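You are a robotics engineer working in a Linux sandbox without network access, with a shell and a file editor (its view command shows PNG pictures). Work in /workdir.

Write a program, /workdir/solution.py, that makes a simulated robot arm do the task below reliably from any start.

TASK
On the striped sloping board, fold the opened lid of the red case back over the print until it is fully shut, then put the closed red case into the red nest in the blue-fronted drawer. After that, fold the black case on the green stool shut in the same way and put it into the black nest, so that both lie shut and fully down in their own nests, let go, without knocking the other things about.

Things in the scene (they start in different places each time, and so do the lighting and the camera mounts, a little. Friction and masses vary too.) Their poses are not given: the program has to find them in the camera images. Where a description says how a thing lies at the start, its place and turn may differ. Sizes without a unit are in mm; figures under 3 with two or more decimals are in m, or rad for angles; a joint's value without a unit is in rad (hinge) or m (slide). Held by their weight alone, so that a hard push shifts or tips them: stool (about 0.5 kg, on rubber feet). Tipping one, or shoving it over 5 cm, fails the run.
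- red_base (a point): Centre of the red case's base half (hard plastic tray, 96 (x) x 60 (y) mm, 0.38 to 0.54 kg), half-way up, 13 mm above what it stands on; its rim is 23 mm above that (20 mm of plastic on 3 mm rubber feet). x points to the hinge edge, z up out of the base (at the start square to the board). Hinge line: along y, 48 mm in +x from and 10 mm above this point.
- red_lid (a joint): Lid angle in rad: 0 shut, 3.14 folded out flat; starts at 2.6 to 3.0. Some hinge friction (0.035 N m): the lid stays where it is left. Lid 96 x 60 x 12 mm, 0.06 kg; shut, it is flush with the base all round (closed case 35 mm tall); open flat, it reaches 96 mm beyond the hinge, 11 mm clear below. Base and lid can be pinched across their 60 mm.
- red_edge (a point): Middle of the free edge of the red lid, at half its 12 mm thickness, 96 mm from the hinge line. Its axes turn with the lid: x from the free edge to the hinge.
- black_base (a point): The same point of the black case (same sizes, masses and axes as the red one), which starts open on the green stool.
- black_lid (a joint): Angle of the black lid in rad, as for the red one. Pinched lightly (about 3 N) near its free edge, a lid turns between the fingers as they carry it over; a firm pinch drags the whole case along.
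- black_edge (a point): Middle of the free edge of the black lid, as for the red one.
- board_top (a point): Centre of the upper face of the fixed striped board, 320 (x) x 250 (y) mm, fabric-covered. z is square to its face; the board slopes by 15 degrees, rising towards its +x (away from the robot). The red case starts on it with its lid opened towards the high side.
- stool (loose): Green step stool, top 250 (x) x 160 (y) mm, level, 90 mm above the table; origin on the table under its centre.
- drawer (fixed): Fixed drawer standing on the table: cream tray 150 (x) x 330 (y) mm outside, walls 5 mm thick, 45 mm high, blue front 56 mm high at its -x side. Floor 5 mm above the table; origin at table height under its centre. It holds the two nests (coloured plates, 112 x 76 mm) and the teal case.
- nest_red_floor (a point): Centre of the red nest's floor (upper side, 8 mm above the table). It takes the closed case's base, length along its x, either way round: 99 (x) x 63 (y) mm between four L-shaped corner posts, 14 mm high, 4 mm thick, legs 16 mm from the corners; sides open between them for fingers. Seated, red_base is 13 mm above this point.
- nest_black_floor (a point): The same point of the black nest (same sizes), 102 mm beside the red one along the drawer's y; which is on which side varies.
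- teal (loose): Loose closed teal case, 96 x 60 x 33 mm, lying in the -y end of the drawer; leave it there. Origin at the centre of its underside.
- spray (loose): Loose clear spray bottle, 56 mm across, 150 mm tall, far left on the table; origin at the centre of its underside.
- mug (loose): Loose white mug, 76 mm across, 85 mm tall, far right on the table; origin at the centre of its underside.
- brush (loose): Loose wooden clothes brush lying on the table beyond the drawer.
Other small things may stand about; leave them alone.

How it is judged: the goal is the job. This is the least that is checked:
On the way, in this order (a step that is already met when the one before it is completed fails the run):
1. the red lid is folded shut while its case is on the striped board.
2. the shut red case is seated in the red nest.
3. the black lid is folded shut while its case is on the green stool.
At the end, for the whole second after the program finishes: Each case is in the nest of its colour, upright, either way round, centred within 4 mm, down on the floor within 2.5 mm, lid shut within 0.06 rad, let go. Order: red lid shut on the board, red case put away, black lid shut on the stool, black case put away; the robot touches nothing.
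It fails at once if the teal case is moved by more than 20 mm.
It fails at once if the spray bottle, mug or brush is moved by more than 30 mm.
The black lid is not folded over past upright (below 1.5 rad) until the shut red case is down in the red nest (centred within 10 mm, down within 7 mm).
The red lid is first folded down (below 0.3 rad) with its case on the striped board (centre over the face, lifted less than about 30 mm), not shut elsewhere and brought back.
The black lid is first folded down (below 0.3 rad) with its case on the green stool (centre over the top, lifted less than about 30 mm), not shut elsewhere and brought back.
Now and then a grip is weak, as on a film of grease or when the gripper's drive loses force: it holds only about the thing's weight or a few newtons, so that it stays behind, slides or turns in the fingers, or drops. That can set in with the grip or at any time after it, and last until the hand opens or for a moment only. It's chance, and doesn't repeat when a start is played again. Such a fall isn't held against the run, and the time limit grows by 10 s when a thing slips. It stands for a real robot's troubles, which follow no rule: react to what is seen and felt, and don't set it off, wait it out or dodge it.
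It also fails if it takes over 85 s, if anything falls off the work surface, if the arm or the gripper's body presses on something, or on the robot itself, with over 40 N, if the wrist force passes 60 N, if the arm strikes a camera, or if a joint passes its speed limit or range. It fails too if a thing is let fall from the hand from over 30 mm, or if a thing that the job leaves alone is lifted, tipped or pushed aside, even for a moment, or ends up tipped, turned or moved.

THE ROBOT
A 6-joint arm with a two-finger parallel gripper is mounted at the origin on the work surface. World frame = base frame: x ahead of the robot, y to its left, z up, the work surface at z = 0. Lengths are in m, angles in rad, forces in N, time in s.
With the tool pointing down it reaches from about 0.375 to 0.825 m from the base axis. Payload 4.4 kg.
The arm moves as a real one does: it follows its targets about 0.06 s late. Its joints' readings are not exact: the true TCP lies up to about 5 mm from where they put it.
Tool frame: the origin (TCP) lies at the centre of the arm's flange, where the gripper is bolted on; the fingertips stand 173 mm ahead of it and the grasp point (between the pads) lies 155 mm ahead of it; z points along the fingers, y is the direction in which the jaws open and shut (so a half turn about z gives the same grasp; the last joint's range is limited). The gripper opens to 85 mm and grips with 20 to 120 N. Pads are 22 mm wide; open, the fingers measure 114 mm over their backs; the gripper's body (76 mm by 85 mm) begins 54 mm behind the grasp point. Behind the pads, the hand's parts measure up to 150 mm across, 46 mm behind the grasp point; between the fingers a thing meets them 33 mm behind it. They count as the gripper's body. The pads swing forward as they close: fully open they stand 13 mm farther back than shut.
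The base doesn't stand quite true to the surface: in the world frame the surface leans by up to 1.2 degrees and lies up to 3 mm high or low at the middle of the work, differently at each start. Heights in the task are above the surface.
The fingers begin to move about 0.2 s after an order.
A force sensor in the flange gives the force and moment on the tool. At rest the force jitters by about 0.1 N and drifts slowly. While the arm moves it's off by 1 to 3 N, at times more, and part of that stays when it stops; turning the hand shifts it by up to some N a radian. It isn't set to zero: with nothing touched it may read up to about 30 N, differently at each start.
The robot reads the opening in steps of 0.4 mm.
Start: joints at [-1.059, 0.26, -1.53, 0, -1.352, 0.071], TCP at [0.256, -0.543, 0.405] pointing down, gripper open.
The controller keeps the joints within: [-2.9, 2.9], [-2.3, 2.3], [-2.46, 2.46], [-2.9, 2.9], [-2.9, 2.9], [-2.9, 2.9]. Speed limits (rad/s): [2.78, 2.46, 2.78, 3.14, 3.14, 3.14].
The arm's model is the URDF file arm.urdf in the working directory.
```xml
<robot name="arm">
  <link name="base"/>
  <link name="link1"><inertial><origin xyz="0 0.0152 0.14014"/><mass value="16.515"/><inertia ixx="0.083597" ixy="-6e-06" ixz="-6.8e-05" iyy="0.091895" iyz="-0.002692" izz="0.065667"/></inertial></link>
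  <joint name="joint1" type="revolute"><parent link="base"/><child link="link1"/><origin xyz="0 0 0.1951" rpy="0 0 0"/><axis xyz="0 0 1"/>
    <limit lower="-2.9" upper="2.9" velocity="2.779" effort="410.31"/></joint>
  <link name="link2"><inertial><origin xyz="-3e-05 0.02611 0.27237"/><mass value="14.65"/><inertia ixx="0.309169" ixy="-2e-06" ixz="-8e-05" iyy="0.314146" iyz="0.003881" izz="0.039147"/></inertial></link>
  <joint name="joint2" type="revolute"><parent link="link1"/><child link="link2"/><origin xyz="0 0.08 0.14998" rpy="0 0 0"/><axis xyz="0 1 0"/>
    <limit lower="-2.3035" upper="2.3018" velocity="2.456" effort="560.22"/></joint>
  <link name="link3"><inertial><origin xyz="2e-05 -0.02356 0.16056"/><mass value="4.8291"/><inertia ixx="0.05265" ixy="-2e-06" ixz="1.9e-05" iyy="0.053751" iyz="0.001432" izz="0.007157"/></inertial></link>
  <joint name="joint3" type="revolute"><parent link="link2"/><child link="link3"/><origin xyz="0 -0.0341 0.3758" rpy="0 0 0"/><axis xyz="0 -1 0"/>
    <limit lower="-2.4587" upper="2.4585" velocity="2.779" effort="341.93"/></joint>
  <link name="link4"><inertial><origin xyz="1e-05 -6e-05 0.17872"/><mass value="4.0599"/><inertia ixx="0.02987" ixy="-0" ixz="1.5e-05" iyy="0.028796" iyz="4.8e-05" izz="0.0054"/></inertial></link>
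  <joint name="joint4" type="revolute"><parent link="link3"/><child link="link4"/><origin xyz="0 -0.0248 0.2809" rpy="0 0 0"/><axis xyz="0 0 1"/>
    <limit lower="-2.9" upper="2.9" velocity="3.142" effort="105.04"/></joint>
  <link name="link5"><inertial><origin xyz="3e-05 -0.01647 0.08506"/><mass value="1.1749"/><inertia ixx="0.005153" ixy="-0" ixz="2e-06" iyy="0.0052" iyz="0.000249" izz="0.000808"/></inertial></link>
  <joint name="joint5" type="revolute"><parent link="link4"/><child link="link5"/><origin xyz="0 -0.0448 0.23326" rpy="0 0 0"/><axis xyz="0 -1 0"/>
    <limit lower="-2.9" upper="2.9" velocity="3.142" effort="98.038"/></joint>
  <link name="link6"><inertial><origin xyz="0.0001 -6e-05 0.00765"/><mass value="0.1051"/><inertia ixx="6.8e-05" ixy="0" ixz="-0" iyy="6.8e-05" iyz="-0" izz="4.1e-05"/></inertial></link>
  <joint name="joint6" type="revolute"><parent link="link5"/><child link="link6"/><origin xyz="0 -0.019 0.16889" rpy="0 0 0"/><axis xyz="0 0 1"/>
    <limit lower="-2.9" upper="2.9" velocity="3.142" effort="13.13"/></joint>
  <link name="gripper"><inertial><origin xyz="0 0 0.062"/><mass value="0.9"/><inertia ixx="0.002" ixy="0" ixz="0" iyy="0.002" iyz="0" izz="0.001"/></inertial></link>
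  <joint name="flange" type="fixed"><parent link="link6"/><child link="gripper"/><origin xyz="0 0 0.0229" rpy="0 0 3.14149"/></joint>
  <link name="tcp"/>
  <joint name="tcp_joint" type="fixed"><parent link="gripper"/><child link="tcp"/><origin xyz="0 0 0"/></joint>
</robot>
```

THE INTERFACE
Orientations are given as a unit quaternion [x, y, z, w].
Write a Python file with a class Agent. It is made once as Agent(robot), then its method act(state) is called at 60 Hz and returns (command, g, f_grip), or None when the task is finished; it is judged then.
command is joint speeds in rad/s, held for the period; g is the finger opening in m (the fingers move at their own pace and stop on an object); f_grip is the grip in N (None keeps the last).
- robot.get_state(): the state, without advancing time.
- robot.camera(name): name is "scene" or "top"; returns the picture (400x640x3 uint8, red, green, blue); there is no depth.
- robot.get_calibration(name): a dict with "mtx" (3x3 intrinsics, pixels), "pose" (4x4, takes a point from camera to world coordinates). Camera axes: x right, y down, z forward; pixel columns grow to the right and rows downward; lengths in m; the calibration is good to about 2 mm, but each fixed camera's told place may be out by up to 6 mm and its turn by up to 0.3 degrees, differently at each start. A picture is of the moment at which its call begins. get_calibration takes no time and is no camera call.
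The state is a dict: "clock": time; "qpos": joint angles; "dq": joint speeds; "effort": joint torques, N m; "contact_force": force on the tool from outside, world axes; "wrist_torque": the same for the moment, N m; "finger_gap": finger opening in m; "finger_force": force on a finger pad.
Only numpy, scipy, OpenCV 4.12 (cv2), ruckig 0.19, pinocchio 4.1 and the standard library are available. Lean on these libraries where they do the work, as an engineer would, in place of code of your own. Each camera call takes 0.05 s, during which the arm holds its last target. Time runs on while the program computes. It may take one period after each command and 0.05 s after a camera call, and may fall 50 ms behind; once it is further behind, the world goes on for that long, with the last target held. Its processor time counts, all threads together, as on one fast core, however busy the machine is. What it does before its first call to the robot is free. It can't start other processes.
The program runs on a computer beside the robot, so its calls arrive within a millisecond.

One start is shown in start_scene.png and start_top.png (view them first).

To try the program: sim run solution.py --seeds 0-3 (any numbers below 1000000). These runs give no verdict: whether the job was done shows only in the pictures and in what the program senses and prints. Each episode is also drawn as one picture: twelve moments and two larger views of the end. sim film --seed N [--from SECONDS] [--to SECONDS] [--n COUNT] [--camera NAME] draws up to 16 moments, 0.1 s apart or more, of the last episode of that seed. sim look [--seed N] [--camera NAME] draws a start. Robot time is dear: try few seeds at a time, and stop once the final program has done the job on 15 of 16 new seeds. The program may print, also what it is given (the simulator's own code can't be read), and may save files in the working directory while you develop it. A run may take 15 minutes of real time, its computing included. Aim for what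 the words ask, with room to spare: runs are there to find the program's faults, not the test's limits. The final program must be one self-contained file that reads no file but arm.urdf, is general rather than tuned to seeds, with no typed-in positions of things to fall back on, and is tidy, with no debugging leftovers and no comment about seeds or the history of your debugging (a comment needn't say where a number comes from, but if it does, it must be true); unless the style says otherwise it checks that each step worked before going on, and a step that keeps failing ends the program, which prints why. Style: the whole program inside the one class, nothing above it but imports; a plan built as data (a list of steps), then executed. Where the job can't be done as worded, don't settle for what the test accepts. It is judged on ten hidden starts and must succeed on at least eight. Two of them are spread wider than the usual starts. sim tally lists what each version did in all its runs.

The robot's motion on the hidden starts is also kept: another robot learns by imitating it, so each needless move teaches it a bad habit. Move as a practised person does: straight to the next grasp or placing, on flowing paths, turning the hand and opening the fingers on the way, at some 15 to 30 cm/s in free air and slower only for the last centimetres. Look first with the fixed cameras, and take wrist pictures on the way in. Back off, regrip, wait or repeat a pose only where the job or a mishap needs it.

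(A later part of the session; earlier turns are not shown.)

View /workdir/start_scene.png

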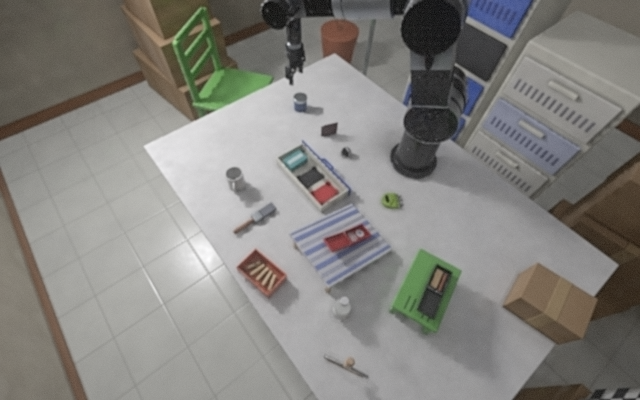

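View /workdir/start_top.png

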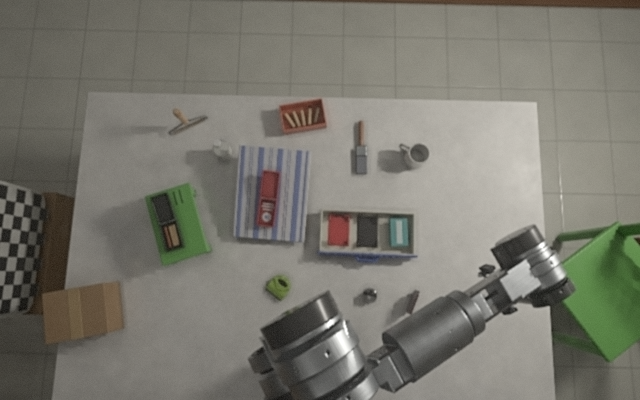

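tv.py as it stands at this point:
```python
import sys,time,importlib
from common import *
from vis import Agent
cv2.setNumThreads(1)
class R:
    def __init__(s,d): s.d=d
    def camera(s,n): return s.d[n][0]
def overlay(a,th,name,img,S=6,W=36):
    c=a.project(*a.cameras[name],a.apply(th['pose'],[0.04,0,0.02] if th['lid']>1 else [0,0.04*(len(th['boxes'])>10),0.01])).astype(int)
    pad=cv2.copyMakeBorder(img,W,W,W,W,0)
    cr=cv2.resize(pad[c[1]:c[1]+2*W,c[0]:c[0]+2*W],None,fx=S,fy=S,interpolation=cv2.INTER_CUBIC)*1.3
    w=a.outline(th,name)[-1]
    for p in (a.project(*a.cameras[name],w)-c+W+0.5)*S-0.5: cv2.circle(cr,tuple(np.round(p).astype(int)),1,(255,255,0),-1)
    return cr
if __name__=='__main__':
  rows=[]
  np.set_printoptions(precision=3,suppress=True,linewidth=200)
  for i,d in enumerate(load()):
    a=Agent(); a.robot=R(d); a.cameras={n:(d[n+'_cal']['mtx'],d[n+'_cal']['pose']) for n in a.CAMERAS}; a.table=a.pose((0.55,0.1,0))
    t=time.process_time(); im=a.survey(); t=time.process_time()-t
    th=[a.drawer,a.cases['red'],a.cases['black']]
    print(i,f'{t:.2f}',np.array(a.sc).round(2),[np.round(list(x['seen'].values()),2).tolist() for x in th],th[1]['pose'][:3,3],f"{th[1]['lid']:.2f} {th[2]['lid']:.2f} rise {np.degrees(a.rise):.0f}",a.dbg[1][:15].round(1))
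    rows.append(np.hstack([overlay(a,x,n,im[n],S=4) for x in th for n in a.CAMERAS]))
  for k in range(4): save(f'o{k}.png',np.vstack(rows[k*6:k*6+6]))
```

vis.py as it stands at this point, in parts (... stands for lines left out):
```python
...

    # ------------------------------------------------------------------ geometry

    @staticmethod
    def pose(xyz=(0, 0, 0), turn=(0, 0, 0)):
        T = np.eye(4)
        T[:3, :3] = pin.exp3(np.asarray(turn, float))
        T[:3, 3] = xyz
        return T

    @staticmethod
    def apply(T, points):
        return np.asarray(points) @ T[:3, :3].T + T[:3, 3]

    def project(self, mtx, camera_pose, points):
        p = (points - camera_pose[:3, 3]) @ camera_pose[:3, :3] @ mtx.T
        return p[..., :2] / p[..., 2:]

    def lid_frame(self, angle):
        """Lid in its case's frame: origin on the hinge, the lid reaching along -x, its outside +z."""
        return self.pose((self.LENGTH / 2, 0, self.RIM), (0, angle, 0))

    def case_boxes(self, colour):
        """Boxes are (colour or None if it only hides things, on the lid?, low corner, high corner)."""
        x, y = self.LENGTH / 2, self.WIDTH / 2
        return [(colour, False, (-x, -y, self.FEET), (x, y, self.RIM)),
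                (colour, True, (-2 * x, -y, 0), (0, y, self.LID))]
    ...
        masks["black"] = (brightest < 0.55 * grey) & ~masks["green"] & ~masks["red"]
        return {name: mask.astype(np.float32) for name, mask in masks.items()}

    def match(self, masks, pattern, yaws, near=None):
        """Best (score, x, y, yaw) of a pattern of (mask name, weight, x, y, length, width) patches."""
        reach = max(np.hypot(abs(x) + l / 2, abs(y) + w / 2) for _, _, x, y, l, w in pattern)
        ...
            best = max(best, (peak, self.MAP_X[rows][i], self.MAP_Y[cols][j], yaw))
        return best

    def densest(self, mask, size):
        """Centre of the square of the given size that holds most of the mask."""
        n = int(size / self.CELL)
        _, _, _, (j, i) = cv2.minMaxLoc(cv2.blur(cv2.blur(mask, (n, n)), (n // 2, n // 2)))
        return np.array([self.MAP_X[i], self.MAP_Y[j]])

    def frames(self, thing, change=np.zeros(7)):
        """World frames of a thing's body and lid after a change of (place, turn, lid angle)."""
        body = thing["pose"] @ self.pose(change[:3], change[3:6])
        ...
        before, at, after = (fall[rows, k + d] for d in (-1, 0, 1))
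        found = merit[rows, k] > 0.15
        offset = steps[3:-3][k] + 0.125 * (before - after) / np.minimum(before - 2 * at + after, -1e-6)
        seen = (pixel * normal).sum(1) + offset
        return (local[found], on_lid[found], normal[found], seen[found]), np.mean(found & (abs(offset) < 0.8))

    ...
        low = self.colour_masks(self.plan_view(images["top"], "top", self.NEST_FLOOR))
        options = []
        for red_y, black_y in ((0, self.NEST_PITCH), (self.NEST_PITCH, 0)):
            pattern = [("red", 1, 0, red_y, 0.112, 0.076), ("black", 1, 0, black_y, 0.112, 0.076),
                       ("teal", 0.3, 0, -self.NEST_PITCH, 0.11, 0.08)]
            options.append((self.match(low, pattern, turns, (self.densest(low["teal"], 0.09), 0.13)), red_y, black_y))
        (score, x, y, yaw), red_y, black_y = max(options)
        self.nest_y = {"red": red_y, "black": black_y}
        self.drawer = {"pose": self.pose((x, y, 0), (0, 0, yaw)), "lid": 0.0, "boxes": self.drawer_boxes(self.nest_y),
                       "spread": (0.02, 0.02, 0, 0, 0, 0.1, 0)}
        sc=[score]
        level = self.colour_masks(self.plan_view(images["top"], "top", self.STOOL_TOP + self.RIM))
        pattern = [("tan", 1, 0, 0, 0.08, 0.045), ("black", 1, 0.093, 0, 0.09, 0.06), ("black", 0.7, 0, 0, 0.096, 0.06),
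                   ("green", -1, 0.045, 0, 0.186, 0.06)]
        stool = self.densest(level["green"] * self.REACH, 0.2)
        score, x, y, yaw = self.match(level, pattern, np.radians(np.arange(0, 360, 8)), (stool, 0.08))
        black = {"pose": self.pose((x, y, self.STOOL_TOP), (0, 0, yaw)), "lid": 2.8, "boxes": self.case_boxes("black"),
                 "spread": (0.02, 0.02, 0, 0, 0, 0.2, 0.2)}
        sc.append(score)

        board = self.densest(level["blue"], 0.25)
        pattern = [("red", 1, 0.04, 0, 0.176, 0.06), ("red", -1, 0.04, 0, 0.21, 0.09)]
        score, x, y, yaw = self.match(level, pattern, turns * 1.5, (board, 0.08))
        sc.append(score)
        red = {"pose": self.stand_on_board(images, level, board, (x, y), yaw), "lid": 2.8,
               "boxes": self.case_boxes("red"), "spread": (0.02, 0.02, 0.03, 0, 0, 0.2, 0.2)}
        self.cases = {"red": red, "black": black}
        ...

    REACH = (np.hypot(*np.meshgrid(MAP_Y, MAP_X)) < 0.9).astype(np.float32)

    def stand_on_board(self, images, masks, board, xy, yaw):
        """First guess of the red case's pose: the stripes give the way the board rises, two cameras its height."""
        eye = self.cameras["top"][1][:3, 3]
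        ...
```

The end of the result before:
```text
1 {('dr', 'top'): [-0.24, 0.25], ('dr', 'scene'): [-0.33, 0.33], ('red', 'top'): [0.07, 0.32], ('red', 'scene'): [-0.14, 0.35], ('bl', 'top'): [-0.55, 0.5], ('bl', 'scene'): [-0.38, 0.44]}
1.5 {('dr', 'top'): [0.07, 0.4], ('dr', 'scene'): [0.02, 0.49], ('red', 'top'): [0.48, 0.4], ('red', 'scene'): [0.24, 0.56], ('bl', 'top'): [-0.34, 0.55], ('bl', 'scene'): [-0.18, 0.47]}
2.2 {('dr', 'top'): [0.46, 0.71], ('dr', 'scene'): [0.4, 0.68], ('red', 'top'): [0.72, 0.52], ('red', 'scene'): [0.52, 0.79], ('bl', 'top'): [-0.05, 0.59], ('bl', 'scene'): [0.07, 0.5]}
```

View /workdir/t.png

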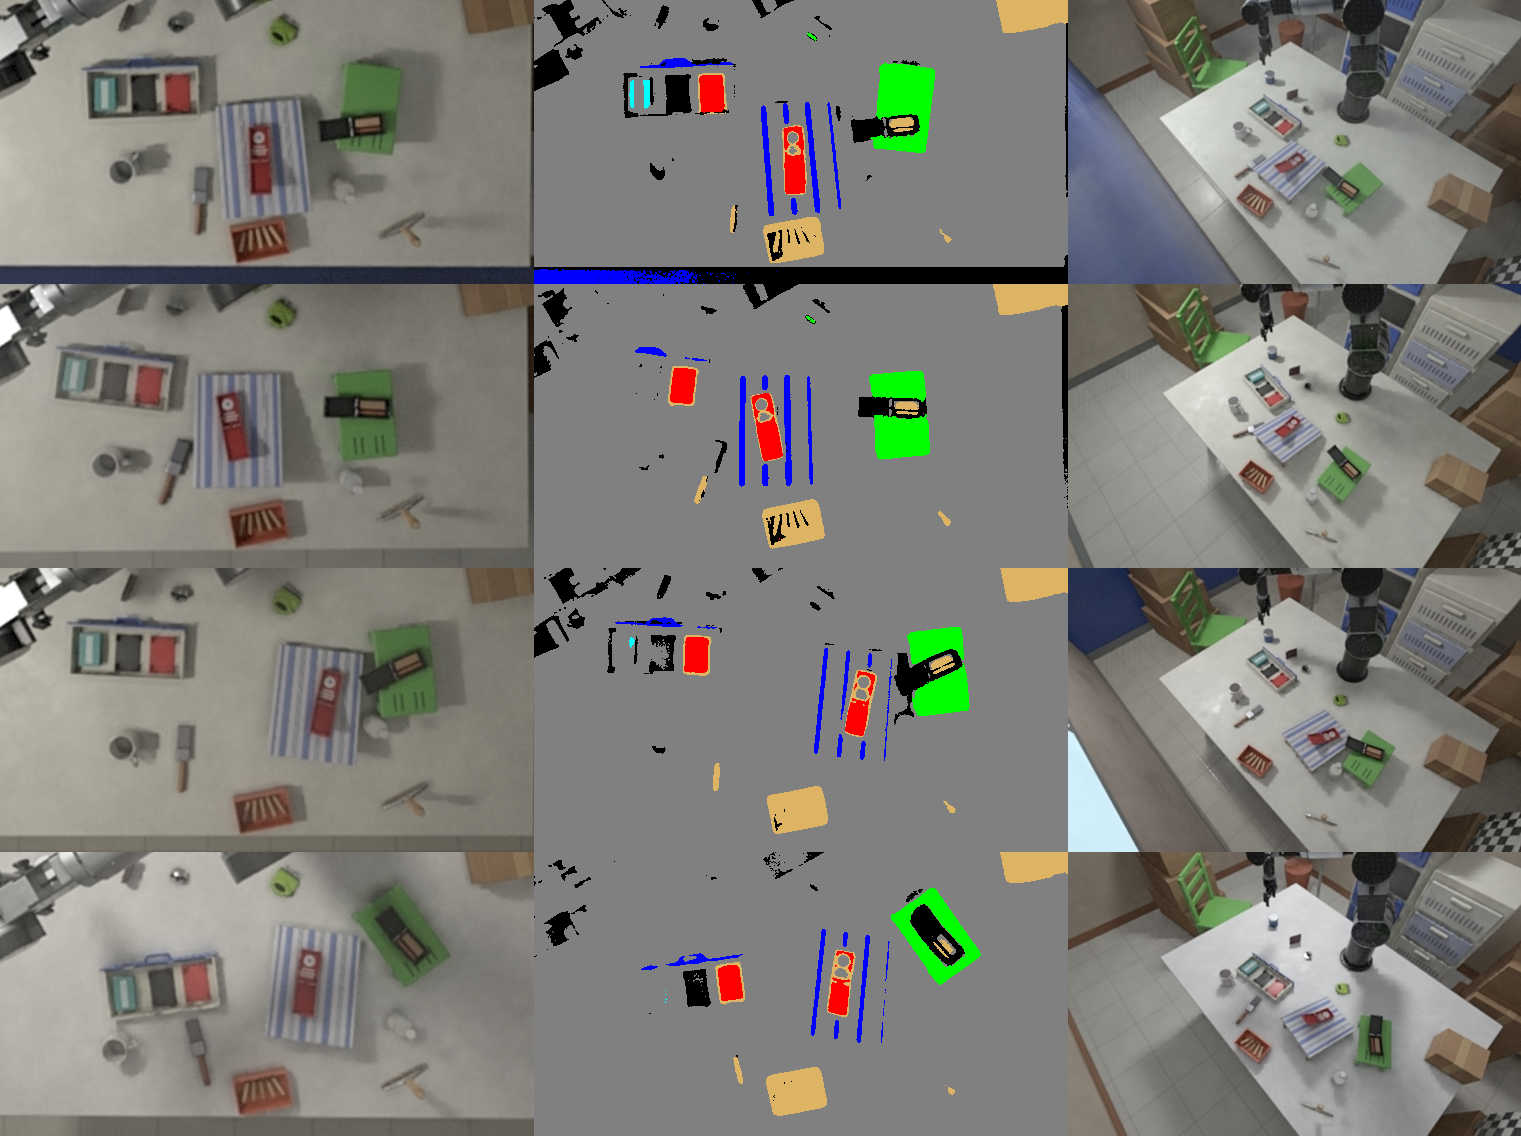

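```bash
cd /workdir; python3 - <<'E'
s=open('vis.py').read()
a=s.index("    @staticmethod\n    def colour_masks"); b=s.index("    def match(")
s=s[:a]+'''    @staticmethod
    def colour_masks(view):
        """How surely, from 0 to 1, each cell has each colour, with the table taken as grey."""
        r, g, b = np.moveaxis(np.log((view + 4) / (np.median(view[::4, ::4], (0, 1)) + 4)), -1, 0)

        def ramp(value, low, high):
            return np.clip((value - low) / (high - low), 0, 1).astype(np.float32)

        masks = {"red": ramp(r - g, 0.2, 0.45) * ramp((b - g) / np.maximum(r - g, 0.1), -0.3, -0.15),
                 "green": ramp(g - np.maximum(r, b), 0.1, 0.25),
                 "blue": ramp(b - np.maximum(r, g), 0.05, 0.15),
                 "tan": ramp(r - b, 0.1, 0.3) * ramp(r - g, 0.03, 0.1)}
        masks["black"] = ramp(-np.maximum(np.maximum(r, g), b), 0.15, 0.9) * (1 - masks["green"]) * (1 - masks["red"])
        return masks

'''+s[b:]
a=s.index("    def densest"); b=s.index("    def frames")
s=s[:a]+'''    def blobs(self, mask, count):
        """Centres of the largest patches of a mask within the arm's reach."""
        solid = cv2.morphologyEx((mask * self.REACH > 0.5).astype(np.uint8), cv2.MORPH_CLOSE, np.ones((5, 5)))
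        _, _, stats, centres = cv2.connectedComponentsWithStats(solid)
        largest = 1 + np.argsort(-stats[1:, cv2.CC_STAT_AREA])[:count]
        return [np.array([self.MAP_X[0], self.MAP_Y[0]]) + self.CELL * centres[k, ::-1] for k in largest]

'''+s[b:]
s=s.replace('''[("red", 1, 0, red_y, 0.112, 0.076), ("black", 1, 0, black_y, 0.112, 0.076),
                       ("teal", 0.3, 0, -self.NEST_PITCH, 0.11, 0.08)]
            options.append((self.match(low, pattern, turns, (self.densest(low["teal"], 0.09), 0.13)), red_y, black_y))
        (score, x, y, yaw), red_y, black_y = max(options)''','''[("red", 1, 0, 0, 0.112, 0.076), ("black", 1, 0, black_y - red_y, 0.112, 0.076)]
            options += [(self.match(low, pattern, turns, (blob, 0.01)), red_y, black_y)
                        for blob in self.blobs(low["red"], 3)]
        (score, x, y, yaw), red_y, black_y = max(options)''')
s=s.replace('''{"pose": self.pose((x, y, 0), (0, 0, yaw)), "lid": 0.0,''','''{"pose": self.pose((x, y, 0), (0, 0, yaw)) @ self.pose((0, -red_y, 0)), "lid": 0.0,''')
s=s.replace('''self.densest(level["green"] * self.REACH, 0.2)''','''self.blobs(level["green"], 1)[0]''').replace("(stool, 0.08))","(stool, 0.12))")
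s=s.replace('''        board = self.densest(level["blue"], 0.25)
        pattern = [("red", 1, 0.04, 0, 0.176, 0.06), ("red", -1, 0.04, 0, 0.21, 0.09)]
        score, x, y, yaw = self.match(level, pattern, turns * 1.5, (board, 0.08))''','''        pattern = [("red", 1.5, 0.04, 0, 0.176, 0.06), ("red", -1, 0.04, 0, 0.21, 0.09), ("blue", 1, 0.04, 0, 0.2, 0.2)]
        score, x, y, yaw = max(self.match(level, pattern, turns * 1.5, (blob, 0.06)) for blob in self.blobs(level["red"], 3))''')
s=s.replace("images, level, board, (x, y)","images, (x, y)").replace("images, masks, board, xy","images, xy")
s=s.replace('''        seen = (pixel''','''        offset += np.where(red[:, 0], 0.1, 0.45)  # blur makes dark things look this many pixels smaller
        seen = (pixel''')
open('vis.py','w').write(s)
E
OMP_NUM_THREADS=1 python3 tv.py
```

```bash
cd /workdir; cat > mot.py <<'E'

    # ------------------------------------------------------------------ motion
    DT = 1 / 60
    GRASP = 0.155
    FLIP = np.diag([-1.0, -1.0, 1.0, 1.0])
    DOWN = np.diag([1.0, -1.0, -1.0, 1.0])

    def hand_at(self, q):
        pin.framesForwardKinematics(self.model, self.data, q)
        return self.data.oMf[self.tcp].homogeneous @ self.pose((0, 0, self.GRASP))

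    def solve(self, hand, q, rounds=3):
        goal = pin.SE3(hand @ self.pose((0, 0, -self.GRASP)))
        for _ in range(rounds):
            J = pin.computeFrameJacobian(self.model, self.data, q, self.tcp, pin.LOCAL)
            pin.framesForwardKinematics(self.model, self.data, q)
            error = pin.log6(self.data.oMf[self.tcp].actInv(goal)).vector
            step = J.T @ np.linalg.solve(J @ J.T + 1e-5 * np.eye(6), error)
            q = q + step / max(1.0, abs(step).max() / 0.4)
        return q

    def tick(self, hand=None):
        """One control period, towards the given hand pose."""
        speed = np.zeros(6)
        if hand is not None:
            speed = (np.clip(self.solve(hand, self.q, 2), -self.Q_MAX, self.Q_MAX) - self.q) / self.DT
            speed /= max(1.0, abs(speed / self.DQ_MAX).max())
            self.q = self.q + speed * self.DT
            self.hand = hand
        yield speed, self.opening, self.grip

    def wait(self, seconds):
        for _ in range(round(seconds / self.DT)):
            yield from self.tick()

    def timed(self, points, turn, limit, accel=0.7):
        """Fractional indices into a dense path, one per period, within the speed limits along it."""
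        ds = np.maximum(np.linalg.norm(np.diff(points, axis=0), axis=1), 0.15 * abs(np.diff(turn))) + 1e-7
        heading = np.diff(points, axis=0) / ds[:, None]
        bend = np.r_[0, np.linalg.norm(np.diff(heading, axis=0), axis=1) / ds[1:], 0]
        v = np.minimum(limit, np.sqrt(accel / (bend + 1e-6)))
        v[0] = v[-1] = 0
        s = np.r_[0, np.cumsum(ds)]
        v2 = np.minimum.accumulate(v ** 2 - 2 * accel * s) + 2 * accel * s
        v2 = np.minimum.accumulate((v2 + 2 * accel * s)[::-1])[::-1] - 2 * accel * s
        v = np.sqrt(np.maximum(v2, 0))
        t = np.r_[0, np.cumsum(2 * ds / (v[1:] + v[:-1] + 1e-9))]
        along = np.interp(np.arange(0, t[-1] + self.DT, self.DT), t, s)
        along = np.convolve(np.pad(along, 6, "edge"), np.ones(7) / 7, "valid")
        return np.interp(along, s, np.arange(len(s)))

    def path(self, goal, via=(), speed=0.28, start_speed=None, end_speed=None, turning=(0.0, 1.0)):
        """Hand poses, one per period, on a smooth curve shaped by the via points."""
        start = self.hand
        control = np.array([start[:3, 3], *via, goal[:3, 3]])
        degree = min(2, len(control) - 1)
        knots = np.r_[[0] * degree, np.linspace(0, 1, len(control) - degree + 1), [1] * degree]
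        curve = BSpline(knots, control, degree)
        points = curve(np.linspace(0, 1, 400))
        s = np.r_[0, np.cumsum(np.linalg.norm(np.diff(points, axis=0), axis=1) + 1e-9)]
        axis = pin.log3(goal[:3, :3] @ start[:3, :3].T)
        share = np.clip((s / s[-1] - turning[0]) / (turning[1] - turning[0]), 0, 1)
        share = share ** 2 * (3 - 2 * share)
        limit = np.full(len(s), speed)
        limit[s < 0.015] = start_speed or speed
        limit[s > s[-1] - 0.02] = end_speed or speed
        index = self.timed(points, share * np.linalg.norm(axis), limit)
        for point, k in zip(curve(index / 399), np.interp(index, np.arange(400), share)):
            hand = self.pose(point)
            hand[:3, :3] = pin.exp3(k * axis) @ start[:3, :3]
            yield hand

    def follow(self, poses, stop=None):
        for hand in poses:
            yield from self.tick(hand)
            if stop and stop():
                return False
        return True

    def nearer_turn(self, hand):
        """Of the two equivalent hand poses, the one that the last joint reaches sooner and within its range."""
        def cost(option):
            wrist = self.solve(option, self.q, 25)[5]
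            return abs(wrist - self.q[5]) + 10 * (abs(wrist) > 2.6)
        return min((hand, hand @ self.FLIP), key=cost)

    def setup(self, robot):
        cv2.setNumThreads(1)
        self.robot = robot
        self.model = pin.buildModelFromUrdf("arm.urdf")
        self.data = self.model.createData()
        self.tcp = self.model.getFrameId("tcp")
        self.Q_MAX = self.model.upperPositionLimit - 0.03
        self.DQ_MAX = 0.8 * self.model.velocityLimit
        self.cameras = {n: (c["mtx"], c["pose"]) for n in self.CAMERAS for c in [robot.get_calibration(n)]}
        self.table = self.pose((0.55, 0.1, 0))
        self.state = robot.get_state()
        self.q = np.array(self.state["qpos"])
        self.hand = self.hand_at(self.q)
        self.opening, self.grip = 0.085, 20.0
E
cat > exp1.py <<'E'

    def __init__(self, robot):
        self.setup(robot); self.log=[]; self.pics=[]; self.tag=''
        self.gen=self.run()
    def snap(self):
        self.pics.append((self.tag,self.hand.copy(),{n:self.robot.camera(n) for n in self.CAMERAS}))
    def act(self, st):
        self.state=st
        self.log.append((st['clock'],self.tag,self.hand.copy(),self.hand_at(st['qpos']),self.opening,st['finger_gap'],st['finger_force'],st['contact_force'],st['wrist_torque'],self.q.copy(),st['qpos']))
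        c=next(self.gen,None)
        if c is None:
            import pickle; pickle.dump((self.log,self.pics,self.cases,self.drawer,self.cameras),open('log.pkl','wb'))
        return c
    def run(self):
        self.survey()
        c=self.cases['red']; B=c['pose']; n=B[:3,2]
        R=self.nearer_turn(B@self.DOWN)
        def at(th):
            H=R.copy(); H[:3,3]=self.apply(B@self.lid_frame(th),(-0.08,0,0.006))+0.002*n; return H
        H=at(c['lid'])
        self.tag='app'
        yield from self.follow(self.path(H,[H[:3,3]+0.12*n],end_speed=0.08,turning=(0,0.8)))
        yield from self.wait(0.3)
        self.snap()
        self.tag='f3'; self.grip=3.0
        self.opening=0.066
        yield from self.wait(0.8)
        for g in np.arange(0.066,0.054,-0.00005):
            self.opening=g
            yield from self.tick()
        yield from self.wait(0.5)
        self.snap()
        self.tag='back'
        for g in np.arange(0.054,0.064,0.00005):
            self.opening=g
            yield from self.tick()
        yield from self.wait(0.5)
E
mk(){ (echo "from scipy.interpolate import BSpline"; cat vis.py mot.py $1) > e.py; }; mk exp1.py; sim run e.py --seeds 0-0
cat > pl.py <<'E'
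import pickle,sys,numpy as np
np.set_printoptions(precision=2,suppress=True,linewidth=200,floatmode='fixed',sign=' ')
L=pickle.load(open(sys.argv[1],'rb'))[0]
step=int(sys.argv[2]); t0=float(sys.argv[3]) if len(sys.argv)>3 else 0; t1=float(sys.argv[4]) if len(sys.argv)>4 else 1e9
F0=L[0][7];M0=L[0][8]
for r in L[::step]:
  if t0<=r[0]<=t1: print(f"{r[0]:.2f} {r[1]:6s}",r[2][:3,3]*1e3,(r[3]-r[2])[:3,3]*1e3,f"g {r[4]*1e3:.2f} {r[5]*1e3:.1f} ff {r[6]:.1f}",r[7]-F0,r[8]-M0)
E
python3 pl.py log.pkl 8
```

```text
0 1.24 [1.71 2.05 0.97] [[1.0, 0.97], [0.96, 0.96], [0.92, 0.89]] [0.43  0.055 0.068] 2.97 2.66 rise -9 [ 0.2  1.  -0.  -1.  -0.1 -0.6 -0.7  1.2  0.2 -0.8 -0.7  0.7  0.6  1.   0.2]
1 1.20 [1.74 2.13 0.87] [[1.0, 1.0], [0.96, 0.88], [0.88, 0.69]] [0.441 0.165 0.064] 2.81 2.79 rise 8 [ 0.8 -0.8  0.2  0.7  0.4  0.3  1.3 -0.1 -0.3  0.4  0.6  0.1 -0.2  0.3 -0.1]
2 1.20 [1.75 2.09 0.92] [[1.0, 1.0], [0.92, 0.98], [0.91, 0.99]] [0.49  0.013 0.064] 2.74 2.77 rise -8 [-0.1  0.9  0.6 -1.1 -0.5 -0.2 -0.8 -0.3 -1.7  0.7 -0.9  0.4 -0.5  1.4 -0.7]
3 1.18 [1.74 1.85 1.  ] [[1.0, 0.94], [0.95, 1.0], [0.65, 0.85]] [0.434 0.142 0.056] 2.88 2.91 rise 2 [-0.1 -0.  -0.2  0.  -0.4 -0.3 -0.2 -0.6 -0.8  0.7  0.1  0.2 -0.8 -0.2 -0.8]
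4 1.21 [1.8  1.88 0.98] [[1.0, 0.9], [0.96, 0.97], [0.8, 0.93]] [0.548 0.152 0.064] 2.73 2.69 rise -8 [-0.  -0.  -1.5  0.  -0.4 -0.9 -0.3  0.7  0.8 -0.6  0.3  0.9 -0.3 -0.3 -0.2]
5 0.98 [1.86 1.82 0.99] [[0.96, 0.98], [0.93, 0.96], [0.76, 0.93]] [0.533 0.023 0.058] 2.78 2.77 rise -4 [ 0.3 -0.1 -0.8  0.2  0.1 -0.8  0.2  0.4  0.  -0.2  0.4  0.9 -0.4  1.   0.4]
6 1.17 [1.62 1.8  0.8 ] [[0.89, 0.99], [0.93, 0.8], [0.78, 0.95]] [0.476 0.156 0.071] 3.03 2.61 rise -2 [-0.2 -0.2  0.6  0.3 -0.2 -0.   0.  -0.6 -0.3  0.5  0.1 -0.   0.  -0.1  0.4]
7 1.02 [1.86 1.97 1.  ] [[1.0, 0.99], [0.96, 0.99], [0.79, 0.97]] [0.572 0.024 0.066] 2.84 2.89 rise 5 [ 0.1 -0.3  0.1  0.3 -0.1 -0.4  0.2 -0.5 -0.6  0.4  0.5  0.2 -0.5 -0.8 -0.3]
8 0.92 [1.83 1.93 0.98] [[1.0, 0.96], [0.97, 0.97], [0.87, 0.85]] [0.539 0.042 0.065] 2.74 2.85 rise -2 [-0.2  0.3 -0.4 -0.4 -0.3  0.2 -0.5  0.1 -0.2 -0.  -0.6 -0.1 -0.3  0.  -0.2]
9 0.78 [1.79 1.8  0.96] [[1.0, 0.99], [0.96, 0.95], [0.9, 0.98]] [0.468 0.157 0.063] 2.90 2.69 rise 5 [-0.2  0.8 -0.3 -0.9 -0.4 -0.3 -0.9  0.2 -0.6 -0.2 -0.6  0.3 -0.4 -0.5 -0.4]
10 0.83 [1.59 1.91 0.94] [[1.0, 0.92], [0.88, 0.97], [0.87, 0.92]] [0.531 0.104 0.063] 2.80 2.79 rise -6 [-0.2 -0.1 -0.3  0.2 -0.3 -0.4 -0.2 -0.1  0.2  0.3  0.   0.4 -0.1  0.6  0.1]
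11 0.89 [1.8  1.96 0.95] [[1.0, 0.96], [0.95, 0.99], [0.96, 0.9]] [ 0.427 -0.004  0.06 ] 2.86 2.73 rise -8 [ 0.1 -0.6 -0.8  0.7 -0.1 -0.   0.5 -0.2  0.2  0.1  0.5  0.  -0.6 -0.9  0.3]
12 0.83 [1.75 2.04 1.  ] [[1.0, 0.87], [0.96, 0.99], [0.89, 0.93]] [0.496 0.161 0.059] 2.83 2.84 rise -6 [ 0.5 -0.1 -0.4  0.1  0.4 -0.   0.3 -0.2 -1.  -0.   0.6 -0.1 -0.9 -1.4 -0.5]
13 0.77 [1.62 2.12 0.82] [[1.0, 0.69], [0.94, 0.97], [0.93, 0.91]] [0.534 0.161 0.061] 2.85 2.87 rise -5 [ 0.3  0.7  0.8 -0.8  0.2 -0.3 -0.3  0.2 -1.1 -0.1 -0.2  0.3  0.   0.1 -0.1]
14 0.94 [1.89 2.07 0.92] [[1.0, 0.93], [0.93, 0.93], [0.84, 0.9]] [0.428 0.007 0.065] 2.70 2.83 rise 7 [ 0.1 -0.2  0.5  0.2 -0.3  0.5  0.3 -0.6 -0.6  0.6 -0.1 -0.3 -0.2 -0.8 -0.2]
15 0.94 [1.82 2.11 0.98] [[1.0, 0.99], [0.96, 0.96], [0.93, 0.91]] [0.596 0.085 0.062] 2.61 2.98 rise -3 [-0.6 -0.1  0.2 -0.  -1.1  0.6 -0.5 -1.2 -0.8  1.1 -0.8 -0.4 -0.8 -1.1 -0.3]
16 0.86 [1.49 1.78 0.82] [[0.98, 1.0], [0.92, 1.0], [0.93, 0.99]] [0.486 0.162 0.063] 2.73 2.62 rise -8 [ 0.3  0.3  1.  -0.4  0.5  0.4  0.1 -0.5 -1.8  0.6 -0.2 -0.3 -0.6  0.9 -0.3]
17 1.00 [1.63 1.95 0.83] [[1.0, 0.93], [0.8, 0.97], [0.93, 0.98]] [ 0.525 -0.059  0.06 ] 2.76 2.64 rise -2 [ 0.6 -0.6  0.1  0.8  0.5 -0.9  0.9 -0.2 -0.4  0.5  1.5  0.7 -0.3  0.9 -0.5]
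18 0.84 [1.74 1.82 1.04] [[1.0, 0.91], [0.96, 0.94], [0.67, 0.88]] [0.49  0.06  0.064] 2.83 2.65 rise -7 [ 0.2  0.   0.1 -0.1  0.1 -0.1  0.  -0.4 -1.   0.2  0.1  0.1 -0.6 -0.4 -0. ]
19 0.96 [1.6  1.79 0.82] [[1.0, 0.92], [0.94, 0.98], [0.9, 0.99]] [0.509 0.121 0.061] 2.61 2.79 rise -8 [ 0.4  0.7 -0.6 -0.8  0.4 -0.4 -0.3  0.6 -0.8 -0.5 -0.   0.3 -0.5  0.4 -0.6]
20 0.97 [1.21 1.85 1.09] [[0.98, 1.0], [0.92, 0.92], [0.9, 0.98]] [ 0.521 -0.061  0.065] 2.83 2.81 rise 1 [ 0.1 -0.1 -0.3  0.  -0.3  0.1  0.  -0.5 -1.1  0.5  0.1 -0.1 -1.1 -1.9 -0.7]
21 1.09 [1.52 2.05 0.89] [[0.99, 0.99], [0.93, 1.0], [0.82, 0.95]] [0.499 0.219 0.065] 2.81 2.88 rise -8 [ 0.6  0.9  0.8 -0.9  0.6 -0.4 -0.2  0.7 -1.2 -0.7  0.2  0.3  0.2 -1.  -0.1]
22 0.80 [1.89 1.91 0.93] [[1.0, 0.91], [0.93, 0.9], [0.94, 0.96]] [0.528 0.084 0.065] 3.06 2.82 rise 3 [-0.5  0.3 -0.4 -0.4 -0.9 -0.3 -0.7 -0.1 -0.1  0.2 -0.6  0.4 -0.3 -0.8 -0.3]
23 0.83 [1.72 1.84 0.96] [[1.0, 0.99], [0.92, 0.98], [0.96, 0.97]] [0.451 0.131 0.064] 2.92 2.85 rise -7 [-0.5  0.5 -0.6 -0.5 -0.9 -0.7 -0.9 -0.3 -0.6  0.2 -0.3  0.6 -0.8 -1.3 -0.4]
```

```text
seed 0: ran (14.84 s, 0.64 s of it while the program computed)
  peaks (forces smoothed over 0.04 s; joint_speed as a share of its limit): {'wrist_N': 2.72, 'joint_speed': 0.24}
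seed 0 drawn, picture: /workdir/pics/film_25_0.png
1 run
0.00        [ 255.86 -542.39  249.14] [ 0.00  0.00  0.00] g 85.00 85.5 ff 0.0 [ 0.00  0.00  0.00] [ 0.00  0.00  0.00]
0.88 app    [ 256.82 -540.18  249.14] [-0.95 -2.19  0.03] g 85.00 85.5 ff 0.0 [ 0.02  0.17 -0.19] [-0.00 -0.00  0.01]
1.01 app    [ 261.61 -529.17  249.13] [-3.84 -9.23  0.73] g 85.00 85.1 ff 0.0 [-0.14 -0.98 -0.18] [-0.07  0.02 -0.02]
1.14 app    [ 271.55 -506.37  249.05] [ -6.10 -13.15  -1.25] g 85.00 85.1 ff 0.0 [-0.22 -0.39 -0.22] [-0.04  0.02 -0.01]
1.27 app    [ 285.72 -473.97  248.77] [ -8.01 -15.82  -0.95] g 85.00 85.1 ff 0.0 [-0.84 -0.54 -0.05] [-0.03  0.03 -0.01]
1.41 app    [ 300.73 -439.79  248.25] [ -7.87 -15.14   1.24] g 85.00 85.1 ff 0.0 [-0.57  0.87 -0.57] [ 0.03  0.04  0.01]
1.54 app    [ 315.79 -405.64  247.48] [ -7.49 -14.90   3.12] g 85.00 85.1 ff 0.0 [-1.13  0.64 -0.19] [ 0.01  0.08 -0.01]
1.68 app    [ 330.92 -371.53  246.42] [ -7.42 -15.06   3.40] g 85.00 85.1 ff 0.0 [-1.63 -0.54 -0.14] [ 0.01  0.09  0.01]
1.81 app    [ 346.12 -337.46  245.05] [ -7.49 -15.04   3.16] g 85.00 85.1 ff 0.0 [-2.14  0.41 -0.94] [ 0.02  0.12  0.01]
1.94 app    [ 361.39 -303.44  243.32] [ -7.52 -15.02   3.33] g 85.00 85.1 ff 0.0 [-1.38 -0.22 -0.78] [-0.00  0.17  0.01]
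2.08 app    [ 376.75 -269.48  241.18] [ -7.48 -15.07   3.77] g 85.00 85.1 ff 0.0 [-2.91 -0.45 -0.72] [-0.02  0.19  0.02]
2.21 app    [ 392.21 -235.60  238.57] [ -7.42 -15.11   4.22] g 85.00 85.1 ff 0.0 [-4.94 -0.74 -0.55] [-0.00  0.26  0.02]
2.34 app    [ 407.77 -201.81  235.41] [ -7.15 -14.64   4.59] g 85.00 85.1 ff 0.0 [-3.43 -0.28 -0.88] [-0.03  0.29 -0.00]
2.48 app    [ 423.47 -168.16  231.58] [ -6.67 -13.03   4.81] g 85.00 85.1 ff 0.0 [-4.74 -1.02 -1.15] [-0.07  0.32  0.02]
2.61 app    [ 439.31 -134.68  226.94] [ -6.70 -12.44   5.28] g 85.00 85.1 ff 0.0 [-4.57 -1.83 -1.22] [-0.08  0.33  0.00]
2.74 app    [ 455.33 -101.44  221.28] [ -6.49 -12.35   7.75] g 85.00 85.1 ff 0.0 [-4.50 -0.79 -2.10] [-0.09  0.37  0.03]
2.88 app    [471.56 -68.56 214.28] [ -6.64 -12.10  10.15] g 85.00 85.1 ff 0.0 [-4.30 -2.28 -0.75] [-0.10  0.35  0.03]
3.01 app    [488.05 -36.27 205.43] [-11.23 -11.73   6.27] g 85.00 85.1 ff 0.0 [-6.29 -2.95 -1.09] [-0.11  0.42  0.01]
3.14 app    [504.84  -5.04 193.80] [-12.58 -11.44   6.07] g 85.00 85.1 ff 0.0 [-5.11 -1.97 -0.89] [-0.09  0.38  0.00]
3.27 app    [ 521.38   23.04  178.10] [-11.29  -9.45   8.66] g 85.00 85.1 ff 0.0 [-4.63 -1.60 -0.36] [-0.07  0.36  0.01]
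3.41 app    [ 533.44   40.26  161.52] [-8.82 -3.37  6.97] g 85.00 85.1 ff 0.0 [-5.27 -1.44 -0.88] [-0.04  0.35  0.04]
3.54 app    [ 539.59   46.77  149.50] [-7.72 -0.07  0.76] g 85.00 85.1 ff 0.0 [-4.62 -1.56 -2.41] [-0.04  0.38  0.05]
3.67 app    [ 543.26   49.06  139.79] [-5.26 -0.80  2.00] g 85.00 85.1 ff 0.0 [-5.52 -1.75 -1.34] [-0.10  0.40  0.01]
3.81 app    [ 545.05   49.32  133.72] [-0.58  0.11  3.93] g 85.00 85.1 ff 0.0 [-4.59 -2.04 -1.45] [-0.09  0.34  0.05]
3.94 app    [ 545.13   49.31  133.42] [-0.43  0.11  0.29] g 85.00 85.1 ff 0.0 [-5.25 -1.53 -1.71] [-0.07  0.38  0.03]
4.08 app    [ 545.13   49.31  133.42] [-0.20  0.06  0.31] g 85.00 85.1 ff 0.0 [-5.13 -1.64 -0.93] [-0.09  0.37  0.03]
4.31 f3     [ 545.13   49.31  133.42] [ 0.42  0.17  0.85] g 66.00 85.1 ff 0.0 [-4.76 -1.76 -1.48] [-0.09  0.36  0.01]
4.44 f3     [ 545.13   49.31  133.42] [ 0.46  0.16  0.88] g 66.00 85.1 ff 0.0 [-4.79 -1.79 -1.26] [-0.09  0.37  0.02]
4.58 f3     [ 545.13   49.31  133.42] [ 0.47  0.17  0.89] g 66.00 72.8 ff 0.0 [-4.96 -1.72 -1.34] [-0.11  0.37  0.02]
4.71 f3     [ 545.13   49.31  133.42] [ 0.51  0.10  0.91] g 66.00 66.2 ff 0.5 [-4.54 -2.85 -0.95] [-0.29  0.28 -0.04]
4.84 f3     [ 545.13   49.31  133.42] [ 0.51  0.10  0.92] g 66.00 66.2 ff 0.5 [-4.53 -2.61 -0.77] [-0.29  0.29 -0.03]
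4.97 f3     [ 545.13   49.31  133.42] [ 0.51  0.09  0.91] g 66.00 66.2 ff 0.5 [-4.51 -2.91 -1.16] [-0.29  0.28 -0.03]
5.11 f3     [ 545.13   49.31  133.42] [ 0.51  0.09  0.92] g 65.95 66.2 ff 0.5 [-4.61 -2.98 -0.71] [-0.28  0.29 -0.03]
5.24 f3     [ 545.13   49.31  133.42] [ 0.49  0.09  0.90] g 65.55 66.2 ff 0.5 [-4.63 -2.84 -0.96] [-0.28  0.29 -0.02]
5.38 f3     [ 545.13   49.31  133.42] [ 0.51  0.09  0.91] g 65.15 65.8 ff 0.5 [-4.35 -2.70 -0.90] [-0.28  0.26 -0.02]
5.51 f3     [ 545.13   49.31  133.42] [ 0.53  0.09  0.93] g 64.75 65.4 ff 0.5 [-4.19 -2.85 -0.70] [-0.30  0.21 -0.02]
5.64 f3     [ 545.13   49.31  133.42] [ 0.52  0.10  0.92] g 64.35 65.0 ff 0.5 [-3.96 -2.85 -0.80] [-0.32  0.20 -0.00]
5.78 f3     [ 545.13   49.31  133.42] [ 0.53  0.09  0.93] g 63.95 64.6 ff 0.5 [-3.93 -2.88 -0.43] [-0.31  0.19 -0.01]
5.91 f3     [ 545.13   49.31  133.42] [ 0.53  0.09  0.93] g 63.55 64.2 ff 0.5 [-4.12 -2.72 -0.84] [-0.32  0.21  0.00]
6.04 f3     [ 545.13   49.31  133.42] [ 0.52  0.09  0.92] g 63.15 63.9 ff 0.6 [-4.05 -2.99 -0.76] [-0.31  0.23 -0.00]
6.17 f3     [ 545.13   49.31  133.42] [ 0.51  0.09  0.91] g 62.75 63.5 ff 0.6 [-4.15 -2.89 -0.77] [-0.30  0.21 -0.01]
6.31 f3     [ 545.13   49.31  133.42] [ 0.51  0.08  0.91] g 62.35 63.1 ff 0.6 [-4.32 -2.90 -0.97] [-0.31  0.21 -0.02]
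6.44 f3     [ 545.13   49.31  133.42] [ 0.51  0.11  0.92] g 61.95 62.7 ff 0.6 [-4.33 -2.76 -0.91] [-0.31  0.24 -0.02]
6.58 f3     [ 545.13   49.31  133.42] [ 0.50  0.10  0.90] g 61.55 62.3 ff 0.6 [-4.35 -2.93 -0.92] [-0.31  0.25 -0.03]
6.71 f3     [ 545.13   49.31  133.42] [ 0.52  0.10  0.92] g 61.15 61.9 ff 0.6 [-4.44 -2.90 -0.91] [-0.32  0.23 -0.02]
6.84 f3     [ 545.13   49.31  133.42] [ 0.51  0.09  0.91] g 60.75 61.5 ff 0.6 [-4.31 -2.84 -0.79] [-0.33  0.24 -0.03]
6.97 f3     [ 545.13   49.31  133.42] [ 0.53  0.10  0.92] g 60.35 61.1 ff 0.6 [-4.21 -2.89 -0.80] [-0.34  0.22 -0.00]
7.11 f3     [ 545.13   49.31  133.42] [ 0.51  0.09  0.92] g 59.95 60.8 ff 0.6 [-4.32 -2.83 -0.86] [-0.33  0.21 -0.01]
7.24 f3     [ 545.13   49.31  133.42] [ 0.51  0.09  0.91] g 59.55 60.4 ff 0.6 [-4.02 -2.90 -0.77] [-0.35  0.21 -0.00]
7.38 f3     [ 545.13   49.31  133.42] [ 0.53  0.10  0.94] g 59.15 60.0 ff 5.6 [-3.64 -3.62 -0.41] [-0.46  0.18  0.03]
7.51 f3     [ 545.13   49.31  133.42] [ 0.54  0.09  0.94] g 58.75 59.6 ff 14.3 [-4.04 -3.52 -0.09] [-0.46  0.21  0.05]
7.64 f3     [ 545.13   49.31  133.42] [ 0.54  0.11  0.94] g 58.35 59.6 ff 21.3 [-3.69 -3.59  0.29] [-0.44  0.18  0.08]
7.78 f3     [ 545.13   49.31  133.42] [ 0.52  0.08  0.92] g 57.95 59.6 ff 21.3 [-3.80 -3.64  0.22] [-0.45  0.18  0.06]
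7.91 f3     [ 545.13   49.31  133.42] [ 0.55  0.09  0.95] g 57.55 59.6 ff 21.3 [-3.84 -3.80  0.09] [-0.45  0.18  0.07]
8.04 f3     [ 545.13   49.31  133.42] [ 0.53  0.10  0.92] g 57.15 59.6 ff 21.3 [-3.93 -3.53  0.17] [-0.46  0.17  0.06]
8.18 f3     [ 545.13   49.31  133.42] [ 0.53  0.09  0.94] g 56.75 59.6 ff 21.3 [-3.64 -3.58  0.23] [-0.45  0.19  0.06]
8.31 f3     [ 545.13   49.31  133.42] [ 0.52  0.09  0.93] g 56.35 59.6 ff 21.3 [-3.84 -3.71  0.29] [-0.45  0.19  0.06]
8.44 f3     [ 545.13   49.31  133.42] [ 0.52  0.08  0.91] g 55.95 59.6 ff 21.3 [-3.96 -3.53  0.20] [-0.46  0.19  0.07]
8.57 f3     [ 545.13   49.31  133.42] [ 0.52  0.09  0.92] g 55.55 59.6 ff 21.3 [-3.80 -3.79  0.19] [-0.46  0.17  0.06]
8.71 f3     [ 545.13   49.31  133.42] [ 0.53  0.10  0.93] g 55.15 59.6 ff 21.3 [-3.68 -3.80  0.16] [-0.46  0.17  0.08]
8.84 f3     [ 545.13   49.31  133.42] [ 0.52  0.08  0.92] g 54.75 59.6 ff 21.3 [-3.71 -3.72  0.29] [-0.43  0.18  0.05]
8.97 f3     [ 545.13   49.31  133.42] [ 0.54  0.09  0.94] g 54.35 59.6 ff 21.3 [-3.68 -3.93  0.13] [-0.43  0.18  0.06]
9.11 f3     [ 545.13   49.31  133.42] [ 0.52  0.08  0.91] g 54.00 59.6 ff 21.3 [-3.87 -3.76  0.26] [-0.43  0.16  0.06]
9.24 f3     [ 545.13   49.31  133.42] [ 0.53  0.09  0.94] g 54.00 59.6 ff 21.3 [-3.87 -3.69  0.18] [-0.47  0.16  0.06]
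9.38 f3     [ 545.13   49.31  133.42] [ 0.52  0.08  0.92] g 54.00 59.6 ff 21.3 [-3.64 -3.62  0.25] [-0.46  0.18  0.06]
9.51 f3     [ 545.13   49.31  133.42] [ 0.51  0.09  0.92] g 54.00 59.6 ff 21.3 [-3.71 -3.60  0.08] [-0.45  0.19  0.07]
9.74 back   [ 545.13   49.31  133.42] [ 0.53  0.09  0.93] g 54.10 59.6 ff 21.3 [-4.18 -3.63  0.25] [-0.45  0.20  0.05]
9.88 back   [ 545.13   49.31  133.42] [ 0.51  0.09  0.91] g 54.50 59.6 ff 21.3 [-3.79 -3.61  0.13] [-0.45  0.18  0.06]
10.01 back   [ 545.13   49.31  133.42] [ 0.53  0.07  0.95] g 54.90 59.6 ff 21.3 [-3.74 -3.77  0.30] [-0.45  0.16  0.06]
10.14 back   [ 545.13   49.31  133.42] [ 0.53  0.08  0.93] g 55.30 59.6 ff 21.3 [-3.98 -3.64  0.29] [-0.44  0.18  0.06]
10.28 back   [ 545.13   49.31  133.42] [ 0.51  0.08  0.92] g 55.70 59.6 ff 21.3 [-3.72 -3.83  0.32] [-0.45  0.17  0.06]
10.41 back   [ 545.13   49.31  133.42] [ 0.52  0.08  0.93] g 56.10 59.6 ff 21.3 [-3.91 -3.73  0.22] [-0.46  0.17  0.06]
10.54 back   [ 545.13   49.31  133.42] [ 0.54  0.10  0.95] g 56.50 59.6 ff 21.3 [-3.69 -3.66  0.24] [-0.46  0.17  0.06]
10.68 back   [ 545.13   49.31  133.42] [ 0.53  0.11  0.93] g 56.90 59.6 ff 21.3 [-3.85 -3.62  0.28] [-0.46  0.19  0.06]
10.81 back   [ 545.13   49.31  133.42] [ 0.53  0.08  0.92] g 57.30 59.6 ff 21.3 [-3.78 -3.72  0.34] [-0.45  0.20  0.04]
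10.94 back   [ 545.13   49.31  133.42] [ 0.52  0.08  0.92] g 57.70 59.6 ff 21.3 [-3.70 -3.81  0.31] [-0.47  0.18  0.06]
11.07 back   [ 545.13   49.31  133.42] [ 0.53  0.09  0.94] g 58.10 59.6 ff 21.3 [-3.96 -3.63  0.15] [-0.48  0.18  0.06]
11.21 back   [ 545.13   49.31  133.42] [ 0.54  0.08  0.92] g 58.50 59.6 ff 21.3 [-3.76 -3.68  0.18] [-0.46  0.16  0.05]
11.34 back   [ 545.13   49.31  133.42] [ 0.52  0.09  0.92] g 58.90 59.6 ff 21.3 [-3.73 -3.56  0.09] [-0.44  0.17  0.06]
11.47 back   [ 545.13   49.31  133.42] [ 0.52  0.09  0.92] g 59.30 59.6 ff 21.3 [-3.75 -3.73  0.12] [-0.45  0.17  0.06]
11.61 back   [ 545.13   49.31  133.42] [ 0.52  0.10  0.92] g 59.70 59.6 ff 21.3 [-3.90 -3.78  0.20] [-0.46  0.16  0.06]
11.74 back   [ 545.13   49.31  133.42] [ 0.51  0.08  0.92] g 60.10 59.6 ff 17.0 [-3.57 -3.59 -0.72] [-0.42  0.17  0.06]
11.88 back   [ 545.13   49.31  133.42] [ 0.52  0.09  0.92] g 60.50 60.0 ff 4.6 [-3.85 -3.37 -1.34] [-0.37  0.20  0.05]
12.01 back   [ 545.13   49.31  133.42] [ 0.50  0.09  0.90] g 60.90 60.4 ff 0.0 [-4.79 -1.99 -1.44] [-0.09  0.36  0.02]
12.14 back   [ 545.13   49.31  133.42] [ 0.50  0.09  0.91] g 61.30 60.8 ff 0.0 [-4.88 -1.75 -1.37] [-0.09  0.38  0.01]
12.28 back   [ 545.13   49.31  133.42] [ 0.51  0.10  0.92] g 61.70 61.1 ff 0.0 [-4.79 -2.02 -1.36] [-0.09  0.36  0.00]
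12.41 back   [ 545.13   49.31  133.42] [ 0.51  0.10  0.90] g 62.10 61.5 ff 0.0 [-5.05 -1.72 -1.36] [-0.10  0.37  0.01]
12.54 back   [ 545.13   49.31  133.42] [ 0.51  0.10  0.91] g 62.50 61.9 ff 0.0 [-4.88 -1.88 -1.35] [-0.09  0.37  0.01]
12.68 back   [ 545.13   49.31  133.42] [ 0.52  0.10  0.92] g 62.90 62.3 ff 0.0 [-4.85 -1.76 -1.31] [-0.09  0.37  0.02]
12.81 back   [ 545.13   49.31  133.42] [ 0.50  0.08  0.90] g 63.30 62.7 ff 0.0 [-4.60 -1.36 -1.19] [-0.10  0.36  0.01]
12.94 back   [ 545.13   49.31  133.42] [ 0.50  0.09  0.90] g 63.70 63.1 ff 0.0 [-4.86 -1.75 -1.27] [-0.11  0.38  0.02]
13.07 back   [ 545.13   49.31  133.42] [ 0.49  0.10  0.90] g 64.00 63.5 ff 0.0 [-4.77 -1.78 -1.54] [-0.09  0.36  0.02]
13.21 back   [ 545.13   49.31  133.42] [ 0.50  0.11  0.90] g 64.00 63.9 ff 0.0 [-4.81 -1.78 -1.25] [-0.08  0.37  0.01]
13.34 back   [ 545.13   49.31  133.42] [ 0.51  0.12  0.91] g 64.00 63.9 ff 0.0 [-4.92 -1.61 -1.22] [-0.09  0.33 -0.01]
13.47 back   [ 545.13   49.31  133.42] [ 0.50  0.11  0.91] g 64.00 63.9 ff 0.0 [-4.95 -1.94 -1.34] [-0.09  0.39  0.01]
```

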